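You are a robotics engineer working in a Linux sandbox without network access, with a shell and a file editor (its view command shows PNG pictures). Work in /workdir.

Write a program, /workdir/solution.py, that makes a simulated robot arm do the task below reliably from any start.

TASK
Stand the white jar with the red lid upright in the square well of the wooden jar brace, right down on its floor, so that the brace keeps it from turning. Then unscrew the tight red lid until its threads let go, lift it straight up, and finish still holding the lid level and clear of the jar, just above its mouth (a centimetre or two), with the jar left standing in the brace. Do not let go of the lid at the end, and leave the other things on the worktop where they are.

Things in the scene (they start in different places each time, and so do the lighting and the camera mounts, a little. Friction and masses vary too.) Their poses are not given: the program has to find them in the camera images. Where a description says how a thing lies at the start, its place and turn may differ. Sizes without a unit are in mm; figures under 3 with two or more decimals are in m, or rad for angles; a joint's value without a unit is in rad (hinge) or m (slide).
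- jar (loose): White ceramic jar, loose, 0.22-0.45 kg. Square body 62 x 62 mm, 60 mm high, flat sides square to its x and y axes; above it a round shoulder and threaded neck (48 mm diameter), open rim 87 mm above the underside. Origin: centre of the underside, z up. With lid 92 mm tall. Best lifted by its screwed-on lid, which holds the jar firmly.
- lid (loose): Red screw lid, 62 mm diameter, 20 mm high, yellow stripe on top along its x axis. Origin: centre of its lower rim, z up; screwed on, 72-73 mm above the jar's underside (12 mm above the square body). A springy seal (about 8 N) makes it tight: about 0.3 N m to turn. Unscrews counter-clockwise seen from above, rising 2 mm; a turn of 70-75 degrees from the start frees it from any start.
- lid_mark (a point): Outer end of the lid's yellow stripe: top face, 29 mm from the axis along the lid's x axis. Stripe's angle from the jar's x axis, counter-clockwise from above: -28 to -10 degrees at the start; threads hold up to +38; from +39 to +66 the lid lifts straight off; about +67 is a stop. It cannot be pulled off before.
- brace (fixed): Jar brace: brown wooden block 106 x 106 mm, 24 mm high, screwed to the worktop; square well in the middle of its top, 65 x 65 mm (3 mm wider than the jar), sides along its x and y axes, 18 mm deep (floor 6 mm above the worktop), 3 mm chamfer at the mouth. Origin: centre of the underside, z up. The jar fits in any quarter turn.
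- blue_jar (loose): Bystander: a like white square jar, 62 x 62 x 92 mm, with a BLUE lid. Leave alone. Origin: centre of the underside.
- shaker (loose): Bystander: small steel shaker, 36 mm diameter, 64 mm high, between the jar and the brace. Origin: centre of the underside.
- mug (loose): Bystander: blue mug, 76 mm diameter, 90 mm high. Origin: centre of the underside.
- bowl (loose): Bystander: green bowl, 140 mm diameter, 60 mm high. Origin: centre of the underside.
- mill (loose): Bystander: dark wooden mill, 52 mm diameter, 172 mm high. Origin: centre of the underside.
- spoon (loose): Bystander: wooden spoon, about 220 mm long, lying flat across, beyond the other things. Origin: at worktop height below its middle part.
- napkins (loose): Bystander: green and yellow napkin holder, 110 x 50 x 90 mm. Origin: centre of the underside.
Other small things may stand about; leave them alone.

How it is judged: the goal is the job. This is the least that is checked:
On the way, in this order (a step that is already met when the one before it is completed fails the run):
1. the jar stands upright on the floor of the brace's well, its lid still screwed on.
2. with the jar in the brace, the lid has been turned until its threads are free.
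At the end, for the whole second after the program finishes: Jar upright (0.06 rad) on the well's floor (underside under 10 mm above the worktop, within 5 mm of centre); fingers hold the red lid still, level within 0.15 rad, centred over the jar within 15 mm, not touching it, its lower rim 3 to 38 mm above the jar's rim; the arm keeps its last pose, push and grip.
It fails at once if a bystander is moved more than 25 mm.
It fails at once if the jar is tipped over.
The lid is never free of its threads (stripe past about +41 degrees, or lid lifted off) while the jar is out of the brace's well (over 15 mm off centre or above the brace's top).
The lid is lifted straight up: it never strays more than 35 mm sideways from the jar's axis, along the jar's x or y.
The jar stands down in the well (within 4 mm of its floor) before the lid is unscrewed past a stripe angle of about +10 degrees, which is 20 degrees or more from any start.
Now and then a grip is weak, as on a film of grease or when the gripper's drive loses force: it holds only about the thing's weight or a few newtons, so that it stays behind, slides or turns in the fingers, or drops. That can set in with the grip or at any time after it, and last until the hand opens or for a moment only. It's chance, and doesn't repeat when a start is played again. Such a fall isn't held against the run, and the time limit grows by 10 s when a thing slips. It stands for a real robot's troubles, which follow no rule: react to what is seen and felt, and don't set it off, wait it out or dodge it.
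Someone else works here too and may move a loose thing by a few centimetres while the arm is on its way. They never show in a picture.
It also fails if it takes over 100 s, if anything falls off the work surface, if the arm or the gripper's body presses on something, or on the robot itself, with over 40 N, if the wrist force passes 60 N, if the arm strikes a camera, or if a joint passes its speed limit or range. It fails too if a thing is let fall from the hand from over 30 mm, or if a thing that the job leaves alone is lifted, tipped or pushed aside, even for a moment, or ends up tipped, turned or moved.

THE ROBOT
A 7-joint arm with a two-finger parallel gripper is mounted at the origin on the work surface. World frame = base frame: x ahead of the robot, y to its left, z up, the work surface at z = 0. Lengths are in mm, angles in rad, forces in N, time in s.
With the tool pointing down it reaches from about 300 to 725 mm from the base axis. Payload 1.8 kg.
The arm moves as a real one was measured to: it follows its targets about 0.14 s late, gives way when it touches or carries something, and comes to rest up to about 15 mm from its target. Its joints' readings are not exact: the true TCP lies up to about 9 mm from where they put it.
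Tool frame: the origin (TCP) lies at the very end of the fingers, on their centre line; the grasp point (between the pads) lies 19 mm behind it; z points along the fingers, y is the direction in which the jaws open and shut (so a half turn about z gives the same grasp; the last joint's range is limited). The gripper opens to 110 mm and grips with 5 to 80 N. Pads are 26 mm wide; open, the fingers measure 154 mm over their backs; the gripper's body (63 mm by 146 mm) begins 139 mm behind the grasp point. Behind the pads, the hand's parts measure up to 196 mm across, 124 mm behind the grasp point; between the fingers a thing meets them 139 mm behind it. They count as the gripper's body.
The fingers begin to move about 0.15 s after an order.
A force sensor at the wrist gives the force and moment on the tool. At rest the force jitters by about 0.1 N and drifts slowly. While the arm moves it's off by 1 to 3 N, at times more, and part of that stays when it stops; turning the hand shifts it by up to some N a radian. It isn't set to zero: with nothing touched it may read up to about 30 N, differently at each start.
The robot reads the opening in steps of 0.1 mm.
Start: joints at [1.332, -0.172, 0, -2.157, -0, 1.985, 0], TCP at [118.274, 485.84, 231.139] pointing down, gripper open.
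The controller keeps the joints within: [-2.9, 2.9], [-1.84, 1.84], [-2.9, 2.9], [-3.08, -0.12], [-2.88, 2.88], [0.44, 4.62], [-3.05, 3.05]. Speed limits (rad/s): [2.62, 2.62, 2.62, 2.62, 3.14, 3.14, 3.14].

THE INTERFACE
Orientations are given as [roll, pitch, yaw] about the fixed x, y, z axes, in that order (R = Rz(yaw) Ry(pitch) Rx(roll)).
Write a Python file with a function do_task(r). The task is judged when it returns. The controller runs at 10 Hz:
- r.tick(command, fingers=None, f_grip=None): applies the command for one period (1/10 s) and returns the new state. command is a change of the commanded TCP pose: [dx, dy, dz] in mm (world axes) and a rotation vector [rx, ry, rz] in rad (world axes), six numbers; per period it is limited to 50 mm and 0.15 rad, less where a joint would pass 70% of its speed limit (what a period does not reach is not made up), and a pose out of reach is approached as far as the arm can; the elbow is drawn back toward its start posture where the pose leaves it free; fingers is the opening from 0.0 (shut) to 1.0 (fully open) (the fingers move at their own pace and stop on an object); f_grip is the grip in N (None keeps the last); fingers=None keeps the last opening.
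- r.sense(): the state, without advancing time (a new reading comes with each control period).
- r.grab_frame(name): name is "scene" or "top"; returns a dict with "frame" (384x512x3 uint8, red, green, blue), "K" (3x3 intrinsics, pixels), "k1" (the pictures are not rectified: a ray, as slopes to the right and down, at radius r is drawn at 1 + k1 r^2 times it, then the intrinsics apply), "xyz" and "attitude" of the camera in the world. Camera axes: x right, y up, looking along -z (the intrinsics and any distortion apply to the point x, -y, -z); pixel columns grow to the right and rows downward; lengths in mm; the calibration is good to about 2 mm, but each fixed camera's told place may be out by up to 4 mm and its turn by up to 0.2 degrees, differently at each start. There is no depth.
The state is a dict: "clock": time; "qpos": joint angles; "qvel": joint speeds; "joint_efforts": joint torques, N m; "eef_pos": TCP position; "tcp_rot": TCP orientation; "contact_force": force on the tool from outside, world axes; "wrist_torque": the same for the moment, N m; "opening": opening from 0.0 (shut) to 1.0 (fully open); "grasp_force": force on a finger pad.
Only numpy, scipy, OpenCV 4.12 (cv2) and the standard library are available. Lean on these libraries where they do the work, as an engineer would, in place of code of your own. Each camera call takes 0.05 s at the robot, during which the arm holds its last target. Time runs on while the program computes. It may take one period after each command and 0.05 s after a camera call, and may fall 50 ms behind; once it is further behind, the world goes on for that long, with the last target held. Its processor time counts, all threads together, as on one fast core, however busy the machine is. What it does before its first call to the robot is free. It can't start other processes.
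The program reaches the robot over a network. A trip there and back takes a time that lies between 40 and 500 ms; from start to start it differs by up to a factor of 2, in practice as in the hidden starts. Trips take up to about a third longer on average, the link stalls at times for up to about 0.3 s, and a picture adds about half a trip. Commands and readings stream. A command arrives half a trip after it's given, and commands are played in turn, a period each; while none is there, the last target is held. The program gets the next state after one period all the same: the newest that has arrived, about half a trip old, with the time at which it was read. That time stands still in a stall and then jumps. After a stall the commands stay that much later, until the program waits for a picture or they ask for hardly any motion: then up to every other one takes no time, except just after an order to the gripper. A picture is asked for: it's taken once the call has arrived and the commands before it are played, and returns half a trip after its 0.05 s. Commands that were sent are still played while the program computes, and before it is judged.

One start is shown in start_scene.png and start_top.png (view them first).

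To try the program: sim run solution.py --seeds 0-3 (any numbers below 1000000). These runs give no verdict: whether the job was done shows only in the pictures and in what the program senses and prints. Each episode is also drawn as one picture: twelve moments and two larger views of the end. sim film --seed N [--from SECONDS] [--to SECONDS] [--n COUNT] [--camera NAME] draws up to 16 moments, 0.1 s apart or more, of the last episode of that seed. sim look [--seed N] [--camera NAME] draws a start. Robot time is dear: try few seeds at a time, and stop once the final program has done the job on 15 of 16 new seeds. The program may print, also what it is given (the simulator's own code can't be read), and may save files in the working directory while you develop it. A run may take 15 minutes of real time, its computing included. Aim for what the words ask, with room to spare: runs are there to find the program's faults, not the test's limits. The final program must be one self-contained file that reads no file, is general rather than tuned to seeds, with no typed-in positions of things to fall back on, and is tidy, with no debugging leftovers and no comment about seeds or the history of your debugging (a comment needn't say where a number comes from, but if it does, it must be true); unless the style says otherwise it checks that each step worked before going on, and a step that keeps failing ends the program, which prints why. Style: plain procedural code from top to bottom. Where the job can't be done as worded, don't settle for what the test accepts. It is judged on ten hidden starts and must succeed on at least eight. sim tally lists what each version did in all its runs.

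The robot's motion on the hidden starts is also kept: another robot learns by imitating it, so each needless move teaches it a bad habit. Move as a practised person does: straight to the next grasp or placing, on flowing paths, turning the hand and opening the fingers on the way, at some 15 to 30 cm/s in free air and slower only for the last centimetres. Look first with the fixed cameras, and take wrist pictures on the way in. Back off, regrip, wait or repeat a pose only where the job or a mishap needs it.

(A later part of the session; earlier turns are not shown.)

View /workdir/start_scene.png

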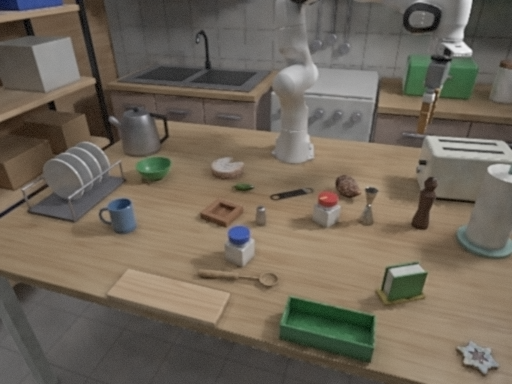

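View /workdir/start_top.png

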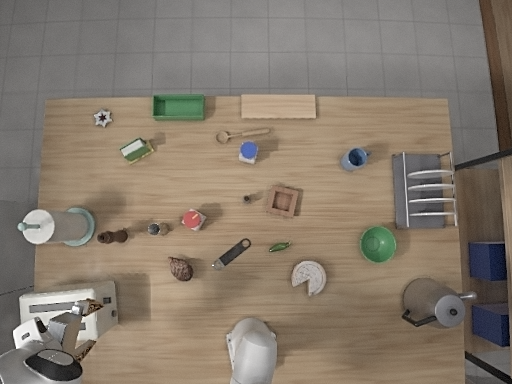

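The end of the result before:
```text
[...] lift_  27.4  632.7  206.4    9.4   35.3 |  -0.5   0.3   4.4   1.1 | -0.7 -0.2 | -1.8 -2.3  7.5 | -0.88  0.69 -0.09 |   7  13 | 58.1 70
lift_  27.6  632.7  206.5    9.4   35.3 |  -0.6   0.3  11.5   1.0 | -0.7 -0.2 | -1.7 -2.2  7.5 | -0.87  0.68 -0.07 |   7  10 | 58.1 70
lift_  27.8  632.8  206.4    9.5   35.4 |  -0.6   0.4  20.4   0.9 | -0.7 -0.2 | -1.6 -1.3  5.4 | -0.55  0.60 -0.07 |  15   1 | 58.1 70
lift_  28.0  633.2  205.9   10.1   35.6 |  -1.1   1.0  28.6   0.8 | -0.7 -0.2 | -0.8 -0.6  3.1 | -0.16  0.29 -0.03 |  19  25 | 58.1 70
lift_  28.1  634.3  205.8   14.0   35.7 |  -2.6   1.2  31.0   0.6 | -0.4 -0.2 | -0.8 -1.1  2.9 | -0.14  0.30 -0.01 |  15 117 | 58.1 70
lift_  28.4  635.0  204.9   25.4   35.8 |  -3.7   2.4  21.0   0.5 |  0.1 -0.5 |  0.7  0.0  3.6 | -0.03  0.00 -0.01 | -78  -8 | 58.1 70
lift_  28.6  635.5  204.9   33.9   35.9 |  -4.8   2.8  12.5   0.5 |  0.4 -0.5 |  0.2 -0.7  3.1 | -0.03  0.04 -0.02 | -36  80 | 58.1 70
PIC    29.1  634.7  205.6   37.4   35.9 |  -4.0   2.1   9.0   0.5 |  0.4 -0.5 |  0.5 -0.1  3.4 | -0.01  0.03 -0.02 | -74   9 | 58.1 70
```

```bash
cd /workdir && cat > v11.py <<'P'
import pickle,sys,numpy as np,cv2
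from v_level import *
np.set_printoptions(precision=1,suppress=True,linewidth=220,sign=' ',floatmode='fixed')
class Fake:
    def __init__(s,c): s.c=c
    def grab_frame(s,n): return s.c[n] if n in s.c else s.c
def lidhull(p,z=55): return np.r_[ring(p,45,z+22,12),ring(p,45,100,12)]
for sd in sys.argv[1:]:
    L,P=pickle.load(open('d/s%s.pkl'%sd,'rb'))
    w=survey(Fake({'top':P[0][2],'scene':P[1][2]}))
    g=[L[i][2] for i in range(1,len(L)) if L[i][0]=='carry'!=L[i-1][0]][-1];z0=g['eef_pos'][2]
    load=Rotation.from_euler('xyz',g['tcp_rot']).inv().apply([0,0,-z0])
    H=lambda s:np.r_[s['eef_pos']+Rotation.from_euler('xyz',s['tcp_rot']).apply(load),s['tcp_rot'][2]]
    low=[s for t,c,s in L if t=='lower_into_well']
    ins=[s for s in low if 8<H(s)[2]<18]
    truth=np.mean([H(s) for s in ins[-3:]],0); floor=H(low[-1])[2]-6
    d=w['brace'][:2]-w['scene']['xyz'][:2]; d/=np.linalg.norm(d); M=np.array([d,[-d[1],d[0]]])
    bt,_=fit(w['top'],brace_faces,w['brace']+w['to_arm'])
    print(sd,'brace',w['brace'][:2],'yaw',round(np.degrees(w['brace'][3])),'floor dz %.1f'%floor,'cam',w['scene']['xyz'],'top-scene',M@(bt-w['brace'])[:2],M@w['to_arm'][:2])
    for tag,n,f,st in [p for p in P if p[0]=='sight_well' and p[3]['clock']>g['clock']]:
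        c=look(Fake(f),0); h=out_of_sight({'state':st},w); now=H(st)
        ex=w['jar']+now-H(g); ex[2]=now[2]
        a,e=fit(c,jar_faces,ex,h,w['scene'],steps=15); b,e2=fit(c,jar_faces,a,h+[lidhull(a)],w['scene'],steps=15)
        out=lambda a:(np.r_[M@(truth-(now+w['brace']-a))[:2],-np.degrees(wrap((now+w['brace']-a-truth)[3],QUARTER))])
        print('    need(along,cross,yaw) full',out(a),'body',out(b),'blind',out(ex))
    for tag,n,f,st in [p for p in P if p[0]=='unscrew'][:1]:
        c=look(Fake(f),0); h=out_of_sight({'state':st},w)
        lid=match_lid(c,w['brace']+up(8),h)
        print('    seated lid-brace',M@(lid-w['brace'])[:2],' tcp-entry',M@(st['eef_pos'][:2]-truth[:2]))
P
python3 v11.py 1 2 3 4 6 7 9 10 11 12 13 5 14 2>&1
```

```text
Traceback (most recent call last):
  File "/workdir/v11.py", line 11, in <module>
    g=[L[i][2] for i in range(1,len(L)) if L[i][0]=='carry'!=L[i-1][0]][-1];z0=g['eef_pos'][2]
      ~~~~~~~~~~~~~~~~~~~~~~~~~~~~~~~~~~~~~~~~~~~~~~~~~~~~~~~~~~~~~~~~~^^^^
IndexError: list index out of range
```

```bash
cd /workdir && python3 v11.py 4 6 7 9 10 11 12 13 5 14 2>&1; python3 - <<'P'
import pickle,itertools
L,P=pickle.load(open('/workdir/d/s1.pkl','rb'));print([k for k,_ in itertools.groupby(t for t,c,s in L)])
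P
```

```text
Traceback (most recent call last):
  File "/workdir/v11.py", line 11, in <module>
    g=[L[i][2] for i in range(1,len(L)) if L[i][0]=='carry'!=L[i-1][0]][-1];z0=g['eef_pos'][2]
      ~~~~~~~~~~~~~~~~~~~~~~~~~~~~~~~~~~~~~~~~~~~~~~~~~~~~~~~~~~~~~~~~~^^^^
IndexError: list index out of range
['PIC', 'approach', 'PIC', 'close_on_lid', 'pick_and_carry', 'PIC', 'lower_into_well', 'turn_lid', 'PIC', 'lift_lid', 'PIC']
```

```bash
cd /workdir && sed -i "s/L\[i\]\[0\]=='carry'!=L\[i-1\]\[0\]/L[i][0].endswith('carry') and L[i][0]!=L[i-1][0]/; s/p\[0\]=='sight_well' and/p[0] in('sight_well','seat','aim_at_well') and/" v11.py; python3 v11.py 1 2 3 4 6 7 9 10 11 12 13 5 14 2>&1
```

```text
1 brace [ 598.8  180.5] yaw 85 floor dz 0.9 cam [ 1478.2   311.7   726.7] top-scene [ 9.5 -3.6] [ 5.9 -2.2]
    need(along,cross,yaw) full [ 1.6  1.0  1.8] body [ 1.7  0.5  0.8] blind [ 5.6 -2.3 -2.4]
2 brace [501.2 -58.2] yaw 65 floor dz 1.0 cam [ 1468.1   316.1   720.9] top-scene [-6.2  2.8] [-4.0  1.7]
    need(along,cross,yaw) full [ 0.9 -0.7 -0.8] body [ 0.9 -0.6 -0.6] blind [ 0.3  1.2  1.7]
3 brace [ 520.4  102.6] yaw 71 floor dz 0.4 cam [ 1484.5   315.5   721.4] top-scene [ 1.8  2.3] [ 0.9  1.1]
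    need(along,cross,yaw) full [ 1.4  0.3 -0.0] body [ 1.3  0.0 -0.4] blind [ 2.9 -5.6  0.3]
4 brace [ 451.1 -168.2] yaw 71 floor dz 0.1 cam [ 1508.2   306.7   714.0] top-scene [-6.5  2.0] [-5.9  1.9]
    need(along,cross,yaw) full [ 5.2  0.7  1.9] body [ 5.7  0.3  1.5] blind [ 1.9  1.3  2.0]
    need(along,cross,yaw) full [ 5.6  1.3  1.1] body [ 6.1  1.0  0.8] blind [ 1.9  1.3  2.0]
6 brace [ 461.4 -142.0] yaw 80 floor dz 2.5 cam [ 1496.5   317.8   729.6] top-scene [-2.0 -1.4] [-1.6 -0.5]
    need(along,cross,yaw) full [ 3.1 -1.0  1.1] body [ 4.5 -1.7  0.2] blind [ 3.8 -1.5  0.3]
    seated lid-brace [ 5.4  2.3]  tcp-entry [-1.1  4.9]
7 brace [ 556.0  140.8] yaw 18 floor dz 0.3 cam [ 1470.7   296.3   700.8] top-scene [-2.1  4.0] [-1.7  1.5]
    need(along,cross,yaw) full [ 1.6  1.5  2.0] body [ 1.6  0.3  0.6] blind [-2.7 -4.3  0.5]
9 brace [ 627.7  202.4] yaw 24 floor dz 0.6 cam [ 1467.4   310.5   728.6] top-scene [-4.1  0.6] [-3.4 -0.0]
    need(along,cross,yaw) full [ 2.2 -3.5 -1.2] body [ 2.1 -3.6 -1.0] blind [ 2.6 -5.3 -1.4]
    need(along,cross,yaw) full [ 2.2 -3.4 -1.0] body [ 1.9 -2.7  0.3] blind [ 2.6 -5.3 -1.4]
    seated lid-brace [ 2.8 -0.5]  tcp-entry [-2.0  0.9]
10 brace [ 588.6 -122.8] yaw 20 floor dz 0.2 cam [ 1505.8   303.0   702.4] top-scene [ 4.7  1.9] [ 3.0  0.1]
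    need(along,cross,yaw) full [ 0.7 -1.5 -1.5] body [ 1.2 -1.1 -0.6] blind [ 1.5 -0.4  0.5]
11 brace [ 371.1 -265.5] yaw 69 floor dz 0.7 cam [ 1477.2   305.9   733.8] top-scene [ 1.7 -5.2] [-0.1 -3.7]
    need(along,cross,yaw) full [ 2.7  0.0 -0.8] body [ 2.2  0.2 -0.5] blind [ 2.8  2.6  2.0]
12 brace [ 595.1  199.9] yaw 68 floor dz 0.5 cam [ 1507.6   320.1   705.7] top-scene [ 7.8 -3.7] [ 4.6 -2.1]
    need(along,cross,yaw) full [-1.2 -1.4 -1.2] body [-1.2 -1.3 -1.6] blind [ 2.2 -6.9 -4.4]
    need(along,cross,yaw) full [ 0.0 -1.8  0.9] body [-0.2 -1.5  0.7] blind [ 2.2 -6.9 -4.4]
    seated lid-brace [ 1.8 -3.1]  tcp-entry [ 0.0  2.4]
13 brace [ 530.8  184.5] yaw 62 floor dz 0.1 cam [ 1468.4   322.3   702.5] top-scene [-4.3 -0.9] [-4.4 -0.6]
    need(along,cross,yaw) full [-1.0  0.8  1.2] body [-1.5  1.2  1.3] blind [ 2.6 -4.3  4.7]
    seated lid-brace [ 2.8 -0.9]  tcp-entry [ 1.7  6.8]
5 brace [ 530.8  332.7] yaw 63 floor dz 1.5 cam [ 1506.2   311.4   721.8] top-scene [-0.4 -4.0] [-0.9 -2.6]
    need(along,cross,yaw) full [-6.5 -5.0 -2.3] body [-6.5 -3.9 -2.3] blind [ 2.2 -9.4 -1.6]
    need(along,cross,yaw) full [-5.6 -6.6 -3.0] body [-5.7 -4.7 -1.6] blind [ 2.2 -9.4 -1.6]
    need(along,cross,yaw) full [-5.6 -5.8 -1.2] body [-5.6 -4.2  0.1] blind [ 2.2 -9.4 -1.6]
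    seated lid-brace [ 3.0 -4.2]  tcp-entry [ 2.2  1.7]
14 brace [ 644.4  156.2] yaw 13 floor dz 2.5 cam [ 1469.9   328.4   738.6] top-scene [ 1.8  0.1] [ 0.4 -0.3]
    need(along,cross,yaw) full [ -5.9  -8.5 -16.2] body [ -5.3  -5.5 -12.1] blind [-1.6 -4.0 -4.7]
    need(along,cross,yaw) full [ -6.2 -11.1 -19.7] body [ -4.4  -5.1 -11.7] blind [-1.6 -4.0 -4.7]
    need(along,cross,yaw) full [ -6.1 -11.2 -18.5] body [ -4.0  -5.5 -10.9] blind [-1.6 -4.0 -4.7]
    seated lid-brace [ 2.3 -1.6]  tcp-entry [ 2.6  1.6]
```

```bash
cd /workdir && cat > v12.py <<'P'
exec(open('v11.py').read().split('for sd in')[0])
R=[]
for sd in sys.argv[1:]:
    L,P=pickle.load(open('d/s%s.pkl'%sd,'rb'))
    w=survey(Fake({'top':P[0][2],'scene':P[1][2]}))
    g=[L[i][2] for i in range(1,len(L)) if L[i][0].endswith('carry') and L[i][0]!=L[i-1][0]][-1];z0=g['eef_pos'][2]
    load=Rotation.from_euler('xyz',g['tcp_rot']).inv().apply([0,0,-z0])
    H=lambda s:np.r_[s['eef_pos']+Rotation.from_euler('xyz',s['tcp_rot']).apply(load),s['tcp_rot'][2]]
    low=[s for t,c,s in L if t=='lower_into_well']
    ins=[s for s in low if 8<H(s)[2]<18]
    truth=np.mean([H(s) for s in ins[-3:]],0)
    d=w['brace'][:2]-w['scene']['xyz'][:2]; d/=np.linalg.norm(d); M=np.array([d,[-d[1],d[0]]])
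    bt,_=fit(w['top'],brace_faces,w['brace']+w['to_arm']); jt,_=fit(w['top'],jar_faces,w['jar']+w['to_arm'])
    tag,n,f,st=[p for p in P if p[0] in('sight_well','seat','aim_at_well') and p[3]['clock']>g['clock']][0]
    c=look(Fake(f),0); h=out_of_sight({'state':st},w); now=H(st)
    ex=w['jar']+now-H(g); ex[2]=now[2]
    a,e=fit(c,jar_faces,ex,h,w['scene'],steps=15); b,e2=fit(c,jar_faces,a,h+[lidhull(a)],w['scene'],steps=15)
    need=lambda aim:M@(truth-aim)[:2]
    v=need(now+w['brace']-b); bs=need(H(g)+w['brace']-w['jar']); btp=need(H(g)+bt-jt); ab=need(bt); asn=need(w['brace'])
    vt=need(now+bt-(jt-w['jar'])-b)
    print(sd.rjust(2),'jar',w['jar'][:2],'brace',w['brace'][:2],'vis',v,'vis/topbrace',vt,'blind scene',bs,'blind top',btp,'abs top',ab,'abs scene',asn,'gyaw %.0f'%np.degrees(g['tcp_rot'][2]))
    R.append(np.r_[v[0],vt[0],bs[0],btp[0],ab[0],asn[0]])
R=np.array(R);print(R.mean(0),R.std(0));print(np.round(np.corrcoef(R.T),2))
P
python3 v12.py 1 2 3 4 6 7 9 10 11 12 13
```

```text
 1 jar [ 417.9 -131.6] brace [ 598.8  180.5] vis [ 1.7  0.5] vis/topbrace [-1.2  0.3] blind scene [ 5.6 -2.3] blind top [ 2.7 -2.5] abs top [-1.4  0.3] abs scene [ 8.1 -3.3] gyaw -86
 2 jar [ 475.8  258.4] brace [501.2 -58.2] vis [ 0.9 -0.6] vis/topbrace [ 1.7 -0.5] blind scene [ 0.3  1.2] blind top [ 1.1  1.4] abs top [ 0.9 -1.7] abs scene [-5.3  1.0] gyaw -4
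 3 jar [ 445.9 -214.2] brace [ 520.4  102.6] vis [ 1.3  0.0] vis/topbrace [ 0.6 -0.2] blind scene [ 2.9 -5.6] blind top [ 2.2 -5.9] abs top [ 0.1 -7.0] abs scene [ 1.9 -4.7] gyaw -25
 4 jar [ 502.5  131.4] brace [ 451.1 -168.2] vis [ 5.7  0.3] vis/topbrace [ 2.4  1.3] blind scene [ 1.9  1.3] blind top [-1.4  2.3] abs top [ 2.1 -0.6] abs scene [-4.4  1.4] gyaw -29
 6 jar [ 458.4  230.4] brace [ 461.4 -142.0] vis [ 4.5 -1.7] vis/topbrace [ 3.0 -1.3] blind scene [ 3.8 -1.5] blind top [ 2.4 -1.1] abs top [ 1.9 -2.5] abs scene [-0.1 -3.8] gyaw -21
 7 jar [491.8 -65.9] brace [ 556.0  140.8] vis [ 1.6  0.3] vis/topbrace [ 0.1 -2.1] blind scene [-2.7 -4.3] blind top [-4.3 -6.7] abs top [-2.9 -4.2] abs scene [-5.0 -0.2] gyaw -72
 9 jar [ 565.7 -204.8] brace [ 627.7  202.4] vis [ 2.1 -3.6] vis/topbrace [ 0.8 -5.0] blind scene [ 2.6 -5.3] blind top [ 1.3 -6.7] abs top [ 0.6 -4.9] abs scene [-3.5 -4.3] gyaw -67
10 jar [ 606.8   59.7] brace [ 588.6 -122.8] vis [ 1.2 -1.1] vis/topbrace [-0.9 -2.5] blind scene [ 1.5 -0.4] blind top [-0.5 -1.8] abs top [-1.7 -1.2] abs scene [ 3.0  0.6] gyaw 13
11 jar [ 591.4  175.5] brace [ 371.1 -265.5] vis [ 2.2  0.2] vis/topbrace [ 0.3  0.2] blind scene [ 2.8  2.6] blind top [ 0.9  2.7] abs top [-2.7  3.6] abs scene [-1.1 -1.6] gyaw -20
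12 jar [ 555.9 -222.6] brace [ 595.1  199.9] vis [-1.2 -1.3] vis/topbrace [-4.6 -0.7] blind scene [ 2.2 -6.9] blind top [-1.2 -6.4] abs top [-2.7 -4.3] abs scene [ 5.1 -8.0] gyaw -37
13 jar [523.2 -87.8] brace [ 530.8  184.5] vis [-1.5  1.2] vis/topbrace [-5.3  0.1] blind scene [ 2.6 -4.3] blind top [-1.2 -5.3] abs top [ 1.1 -5.9] abs scene [-3.2 -6.9] gyaw -22
[ 1.7 -0.3  2.1  0.2 -0.4 -0.4] [ 2.0  2.5  2.0  2.0  1.8  4.2]
[[ 1.0  0.9  0.1  0.2  0.4 -0.2]
 [ 0.9  1.0 -0.1  0.3  0.4 -0.4]
 [ 0.1 -0.1  1.0  0.8  0.2  0.6]
 [ 0.2  0.3  0.8  1.0  0.3  0.4]
 [ 0.4  0.4  0.2  0.3  1.0 -0.4]
 [-0.2 -0.4  0.6  0.4 -0.4  1.0]]
```

```bash
cd /workdir && cat > lg3.py <<'P'
import pickle,numpy as np,sys
from scipy.spatial.transform import Rotation as Ro
F=lambda a,f:' '.join(f%x for x in a)
for sd in sys.argv[2:]:
  L,P=pickle.load(open('d/s%s.pkl'%sd,'rb'))
  g=[L[i][2] for i in range(1,len(L)) if L[i][0].endswith('carry') and L[i][0]!=L[i-1][0]][-1];z0=g['eef_pos'][2]
  load=Ro.from_euler('xyz',g['tcp_rot']).inv().apply([0,0,-z0])
  H=lambda s:np.r_[s['eef_pos']+Ro.from_euler('xyz',s['tcp_rot']).apply(load),np.degrees(s['tcp_rot'][2])]
  low=[s for t,c,s in L if t=='lower_into_well']
  ins=[s for s in low if 8<H(s)[2]<18]; tr=np.mean([H(s) for s in ins[-3:]],0)*[1,1,0,1] if ins else H(low[-1])*[1,1,0,1]
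  print('seed',sd);n=0;k=int(sys.argv[1])
  for i,(tag,c,s) in enumerate(L):
    if tag=='PIC' and i+1<len(L) and L[i+1][0].startswith('lower'): f0=s['contact_force'];t0=s['wrist_torque'];print('  PIC',s['clock'],F(H(s)-tr,'%5.1f'))
    if tag not in('lower_into_well','seat') or H(s)[2]>31: continue
    n+=1
    if n%k: continue
    f=s['contact_force']-f0;t=s['wrist_torque']-t0
    cp=np.array([-.42*f[0]-t[1],t[0]-.42*f[1]])/f[2]*1000 if f[2]>1.5 else [0,0]
    print('  %s %5.1f'%(tag[:3],s['clock']),F(H(s)-tr,'%5.1f'),'|',F(f,'%4.1f'),'| %5.2f |'%t[2],F(cp,'%4.0f'))
P
python3 lg3.py 2 1 2 3 10 11 6 13 12
```

```text
seed 1
  PIC 11.7083  -2.4   1.9  44.2   1.5
  low  13.0   2.5  -1.9  29.4   0.8 | -0.2  0.0  0.3 |  0.01 |    0    0
  low  13.3   1.6  -0.9  27.8   0.6 |  0.3  0.7  0.0 |  0.01 |    0    0
  low  13.5   1.0  -0.9  26.2   0.1 | -0.3 -0.1  0.2 |  0.01 |    0    0
  low  13.7   0.1  -0.5  24.5  -0.0 |  0.4 -0.1 -0.2 |  0.01 |    0    0
  low  13.8   0.1  -0.3  23.4  -0.1 |  0.3  0.2 -0.4 |  0.01 |    0    0
  low  14.1   0.1  -0.7  22.1  -0.1 |  0.1 -0.1  0.5 |  0.02 |    0    0
  low  14.3  -0.0  -0.5  19.6  -0.1 |  0.2  0.1  0.7 |  0.02 |    0    0
  low  14.4   0.0  -0.6  16.5  -0.1 | -0.4  0.6  0.1 |  0.02 |    0    0
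  low  14.7  -0.0  -0.4  12.7  -0.0 |  0.7  0.2  0.1 |  0.03 |    0    0
  low  14.9  -0.0   0.0  10.3   0.0 |  0.5  0.1  0.9 |  0.03 |    0    0
  low  15.1  -0.1   1.0   6.9  -0.0 | -0.6 -0.5  4.3 |  0.01 |   -3  -57
seed 2
  PIC 9.6167  -3.2  -1.8  47.8  -2.0
  low  11.0  -0.9  -1.8  28.8  -0.1 |  0.2 -0.1  0.3 | -0.01 |    0    0
  low  11.2  -0.9  -1.1  25.8  -0.1 |  0.3 -0.1  0.4 | -0.00 |    0    0
  low  11.4  -0.0  -0.9  23.0  -0.1 |  0.1  0.4  2.7 | -0.00 |  -89  -99
  low  11.6   0.3  -1.0  22.8  -0.1 | -0.4  0.2  3.4 | -0.02 |  -35  -40
  low  11.8   0.9  -0.9  22.4  -0.1 | -0.3 -0.6  4.8 | -0.01 |  -67   13
  low  12.0  -0.2  -0.0  16.9  -0.0 | -0.4 -0.8  0.9 | -0.03 |    0    0
  low  12.2  -0.3   0.1  12.8   0.0 | -0.2 -1.4  1.1 | -0.05 |    0    0
  low  12.4  -0.1   0.0  12.0  -0.0 | -1.1 -0.8  2.0 | -0.07 |  -17  -40
  low  12.6   0.1  -0.0   9.7   0.0 | -1.5 -1.2  2.0 | -0.09 |    3   59
seed 3
  PIC 11.0833   1.0  -3.4  47.5   0.6
  low  12.6  -1.3  -0.1  28.7   0.0 | -0.4  0.1 -0.3 |  0.00 |    0    0
  low  12.8  -1.0  -0.0  25.4   0.0 | -0.3 -0.2  0.2 |  0.01 |    0    0
  low  13.0   0.0   0.0  22.4   0.0 |  0.2 -0.0  0.3 | -0.00 |    0    0
  low  13.2  -0.0  -0.1  19.0  -0.0 | -0.0 -0.3 -0.0 | -0.01 |    0    0
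  low  13.4   0.1   0.1  15.6   0.0 |  0.5 -0.6  1.0 | -0.00 |    0    0
  low  13.6  -0.0  -0.0  12.2  -0.0 | -0.3 -0.2 -0.3 | -0.01 |    0    0
  low  13.8   0.0  -0.0   7.8  -0.0 | -0.1 -0.8  1.1 | -0.02 |    0    0
seed 10
  PIC 12.6083  -1.6  -0.3  45.6   0.6
  low  14.1   0.2  -0.4  26.1   0.1 | -0.5 -0.5 -0.1 | -0.00 |    0    0
  low  14.2   0.2  -0.2  23.5   0.1 | -0.1  0.0  1.6 | -0.01 |  -17   39
  low  14.5   0.1   0.2  20.8   0.1 | -0.2 -0.1 -0.1 | -0.01 |    0    0
  low  14.7  -0.0   0.1  16.7   0.1 | -0.1  0.1 -0.5 | -0.02 |    0    0
  low  14.9  -0.1   0.0  13.6   0.1 | -0.1  0.0 -0.0 | -0.01 |    0    0
  low  15.1  -0.1  -0.0  12.5   0.0 | -0.2  0.2  0.3 | -0.01 |    0    0
  low  15.2   0.0  -0.0  11.2  -0.0 | -0.6  0.6  0.3 | -0.02 |    0    0
  low  15.5  -0.2   0.0   6.2  -0.0 | -3.7  0.3  8.0 | -0.01 |   41   -8
seed 11
  PIC 12.1583  -4.5   0.8  51.3  -2.2
  low  13.8   0.1  -0.5  27.0   0.1 | -0.3  0.0 -0.2 | -0.01 |    0    0
  low  13.9   0.2  -0.1  24.2   0.1 |  0.1  0.1 -0.7 | -0.01 |    0    0
  low  14.2   0.0   0.0  21.1   0.0 | -0.4 -0.4 -0.5 | -0.01 |    0    0
  low  14.3  -0.0   0.0  17.7   0.0 | -0.5  0.3 -0.7 | -0.01 |    0    0
  low  14.6  -0.0   0.0  14.2   0.0 | -0.1 -0.9 -0.1 | -0.01 |    0    0
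  low  14.8  -0.0   0.0  10.9  -0.0 | -0.3  0.5 -0.4 | -0.01 |    0    0
  low  15.0   0.1  -0.1   6.7   0.0 |  0.3  0.1  0.2 | -0.01 |    0    0
seed 6
  PIC 9.6583  -1.7  -4.0  47.3  -0.6
  low  11.0   3.1  -1.3  27.6  -0.2 | -0.8  0.4  0.8 | -0.00 |    0    0
  low  11.2   3.1  -1.3  26.4  -0.2 | -1.2  0.2  3.6 | -0.01 |   31  -23
  low  11.4   3.1  -1.3  26.1  -0.1 | -2.0  0.1  5.8 | -0.00 |   23   -1
  low  11.6   3.1  -1.4  25.8  -0.1 | -2.9  0.3  8.6 |  0.01 |   28   -2
  low  11.8   3.0  -1.4  25.6  -0.1 | -3.2  0.7 10.9 |  0.00 |   16   -7
  low  12.0   2.7  -1.4  25.4  -0.1 | -3.8  1.0 11.7 |  0.01 |   35   -9
  low  12.2   1.1  -1.4  21.6  -0.1 | -0.0  0.4  0.7 |  0.01 |    0    0
  low  12.4  -0.0  -0.5  16.2  -0.0 |  0.9 -0.2  1.0 |  0.04 |    0    0
  low  12.6  -0.0  -0.6  16.3  -0.0 |  1.1 -0.0  0.5 |  0.03 |    0    0
  low  12.8   0.1  -0.7  15.9  -0.1 |  0.6  0.1  1.0 |  0.03 |    0    0
  low  13.1  -0.1  -0.6  13.6  -0.0 |  1.5 -0.2  0.5 |  0.05 |    0    0
  low  13.2   0.0  -0.5  10.0  -0.0 |  1.1 -0.2  0.7 |  0.05 |    0    0
  low  13.4  -0.0  -0.0   8.6  -0.0 | -0.9  0.6  6.5 |  0.02 |   11  -23
seed 13
  PIC 11.6917   0.1  -3.2  47.2  -4.1
  low  13.2  -4.3   0.2  27.0  -2.3 | -0.0 -0.4 -0.0 | -0.00 |    0    0
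  low  13.3  -3.6  -0.4  24.4  -2.0 | -0.0 -1.1  3.0 | -0.01 |  -12   14
  low  13.5  -3.3  -0.7  24.3  -2.0 | -0.5 -0.7  3.2 | -0.06 |  -33   48
  low  13.7  -3.0  -0.7  24.1  -2.0 | -0.8 -0.6  5.5 | -0.07 |  -41   10
  low  13.9  -3.0  -0.8  24.1  -1.9 | -1.0 -0.8  5.5 | -0.06 |  -30   23
  low  14.2  -2.6  -0.8  23.9  -1.9 | -1.6 -0.5  8.2 | -0.06 |  -16   -4
  low  14.4  -1.8  -0.7  23.6  -1.9 | -1.4 -0.5  9.5 | -0.04 |  -28    1
  low  14.6  -0.7  -0.9  23.2  -1.8 | -0.3 -0.2  8.5 |  0.07 |  -56   -0
  low  14.8   0.6  -0.9  22.7  -1.7 | -0.9 -0.5 10.1 |  0.03 |  -28    5
  low  15.0   0.8  -0.9  22.7  -1.7 | -0.6 -0.5 10.1 |  0.04 |  -38    5
  low  15.1   0.8  -0.9  22.6  -1.6 | -0.6 -0.5 10.3 |  0.01 |  -36    0
  low  15.4   1.0  -1.1  22.6   0.3 | -0.1 -0.1  9.1 | -0.11 |  -44   -0
  low  15.6   1.1  -1.1  22.5   1.0 | -0.2 -0.2  8.8 | -0.12 |  -42   14
  low  15.7   1.2  -1.4  22.5   0.7 | -0.3  0.7  8.5 | -0.05 |  -38    5
  low  16.0   1.5  -1.8  22.5  -1.6 | -0.2  0.8  7.9 |  0.10 |  -33   -7
  low  16.2   0.5  -1.5  19.7  -2.9 |  1.7  0.7  0.7 | -0.05 |    0    0
  low  16.4  -0.6  -0.7  16.3  -2.5 |  1.3  1.0  0.8 | -0.05 |    0    0
  low  16.6  -0.4  -0.0  16.4  -0.3 |  1.4  1.3  0.2 | -0.14 |    0    0
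  low  16.8  -0.2  -0.0  16.3   0.3 |  1.3  1.3  1.6 | -0.21 | -158   28
  low  17.0   0.0  -0.1  14.5   0.0 |  1.4  1.0  1.8 | -0.06 | -218   82
  low  17.2   0.0   0.1   8.6  -0.0 |  0.9  1.0  1.5 | -0.06 |  -98    7
seed 12
  PIC 13.6583  -1.4  -4.4  46.6   4.8
  low  15.1  -1.7  -3.1  28.2   2.0 |  0.0  0.2 -0.1 | -0.00 |    0    0
  low  15.3  -1.9  -3.7  26.8   2.0 |  0.3 -0.2 -0.4 | -0.01 |    0    0
  low  15.5  -2.3  -3.4  25.7   2.0 |  0.5  0.1  0.0 | -0.00 |    0    0
  low  15.8  -2.2  -3.3  23.5   2.1 | -0.7 -0.5  2.4 | -0.01 |  -74    7
  low  15.9  -2.2  -3.3  23.4   2.1 | -0.2 -0.4  3.0 | -0.03 |  -65    1
  low  16.1  -2.1  -3.3  23.3   2.1 | -0.4 -0.3  4.0 | -0.04 |  -45   -7
  low  16.4  -1.8  -3.0  22.9   2.2 | -0.4  0.1  6.1 | -0.07 |  -59  -27
  low  16.5  -1.4  -2.6  22.5   2.2 | -0.9  0.3  7.0 | -0.07 |  -29  -33
  low  16.8  -0.9  -1.8  21.9   2.3 | -0.9  0.5  8.1 | -0.05 |  -29  -38
  low  16.9  -0.6  -1.4  21.6   2.2 | -0.8  0.6  8.7 | -0.05 |  -35  -40
  low  17.1  -0.4  -1.1  21.4   2.2 | -1.0  0.2  8.8 | -0.04 |  -24  -20
  low  17.3  -0.3  -1.0  21.3   2.2 | -0.9  0.3  8.8 | -0.04 |  -27  -28
  low  17.5  -0.3  -0.7  21.2   2.5 | -0.4 -0.0  8.8 | -0.12 |  -39  -28
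  low  17.7  -0.6  -0.4  21.1   3.5 | -0.8 -0.5  8.6 | -0.12 |  -28  -16
  low  17.9  -0.6  -0.5  21.1   3.4 | -0.9  0.3  9.8 | -0.09 |  -25  -35
  low  18.1   0.2  -0.8  21.2   1.5 | -0.2 -0.3  8.9 |  0.09 |  -46    1
  low  18.3   0.3  -0.7  21.2  -0.2 | -0.2  0.4  9.1 |  0.10 |  -40  -39
  low  18.5   0.3  -0.6  21.2  -0.3 |  0.0 -0.2  8.9 |  0.07 |  -43  -22
  low  18.8   0.3  -0.5  21.2   1.3 | -1.6  0.5  9.0 | -0.13 |  -11  -45
  low  18.9   0.1  -0.1  21.1   3.2 | -1.5  0.2  9.2 | -0.17 |  -44  -41
  low  19.1   0.1  -0.0  21.1   3.4 | -1.9 -0.2  9.0 | -0.17 |  -26  -31
  low  19.3   0.1  -0.1  21.1   2.5 | -1.2  0.2  9.1 | -0.01 |  -35  -44
  low  19.5   0.5  -0.8  21.4   0.2 | -0.4  0.0  8.2 |  0.11 |  -28  -29
  sea  19.7   0.4  -0.7  21.5  -0.3 |  0.2 -0.4  7.7 |  0.11 |  -50  -27
  sea  19.9   0.4  -0.6  21.5   0.4 | -0.4 -0.2  7.4 | -0.06 |  -28  -43
  sea  20.1  -0.1  -0.2  21.4   2.6 | -0.8 -0.1  8.2 | -0.10 |  -35  -33
  sea  20.4  -0.7  -0.4  22.1   3.0 | -0.9 -0.9  5.5 | -0.05 |  -36  -41
  sea  20.5  -2.0  -2.0  24.8   2.9 |  0.5  0.3 -0.3 | -0.00 |    0    0
  PIC 21.5833   1.1  -5.1  50.2   2.5
  low  23.2  -2.6  -0.5  30.4   0.1 | -0.0  0.9  0.6 |  0.01 |    0    0
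  low  23.4  -1.8  -0.1  25.5   0.0 |  0.2  0.5  0.2 |  0.01 |    0    0
  low  23.6  -1.5  -0.2  23.8   0.0 |  0.2 -0.1 -0.1 |  0.02 |    0    0
  low  23.9  -1.0  -0.3  22.6   0.0 |  0.3 -0.0 -0.0 |  0.02 |    0    0
  low  24.0  -0.7  -0.2  21.2   0.0 |  0.1  0.1 -0.1 |  0.01 |    0    0
  low  24.2  -0.5  -0.3  19.0  -0.0 | -0.6  0.1  0.3 |  0.01 |    0    0
  low  24.4  -0.3  -0.2  16.4  -0.0 | -0.4  0.3  0.6 |  0.00 |    0    0
  low  24.6  -0.1  -0.1  12.2   0.0 | -0.1  0.2  1.1 | -0.02 |    0    0
  low  24.8   0.1   0.1   8.8  -0.0 | -1.0  0.9  0.9 | -0.02 |    0    0
```

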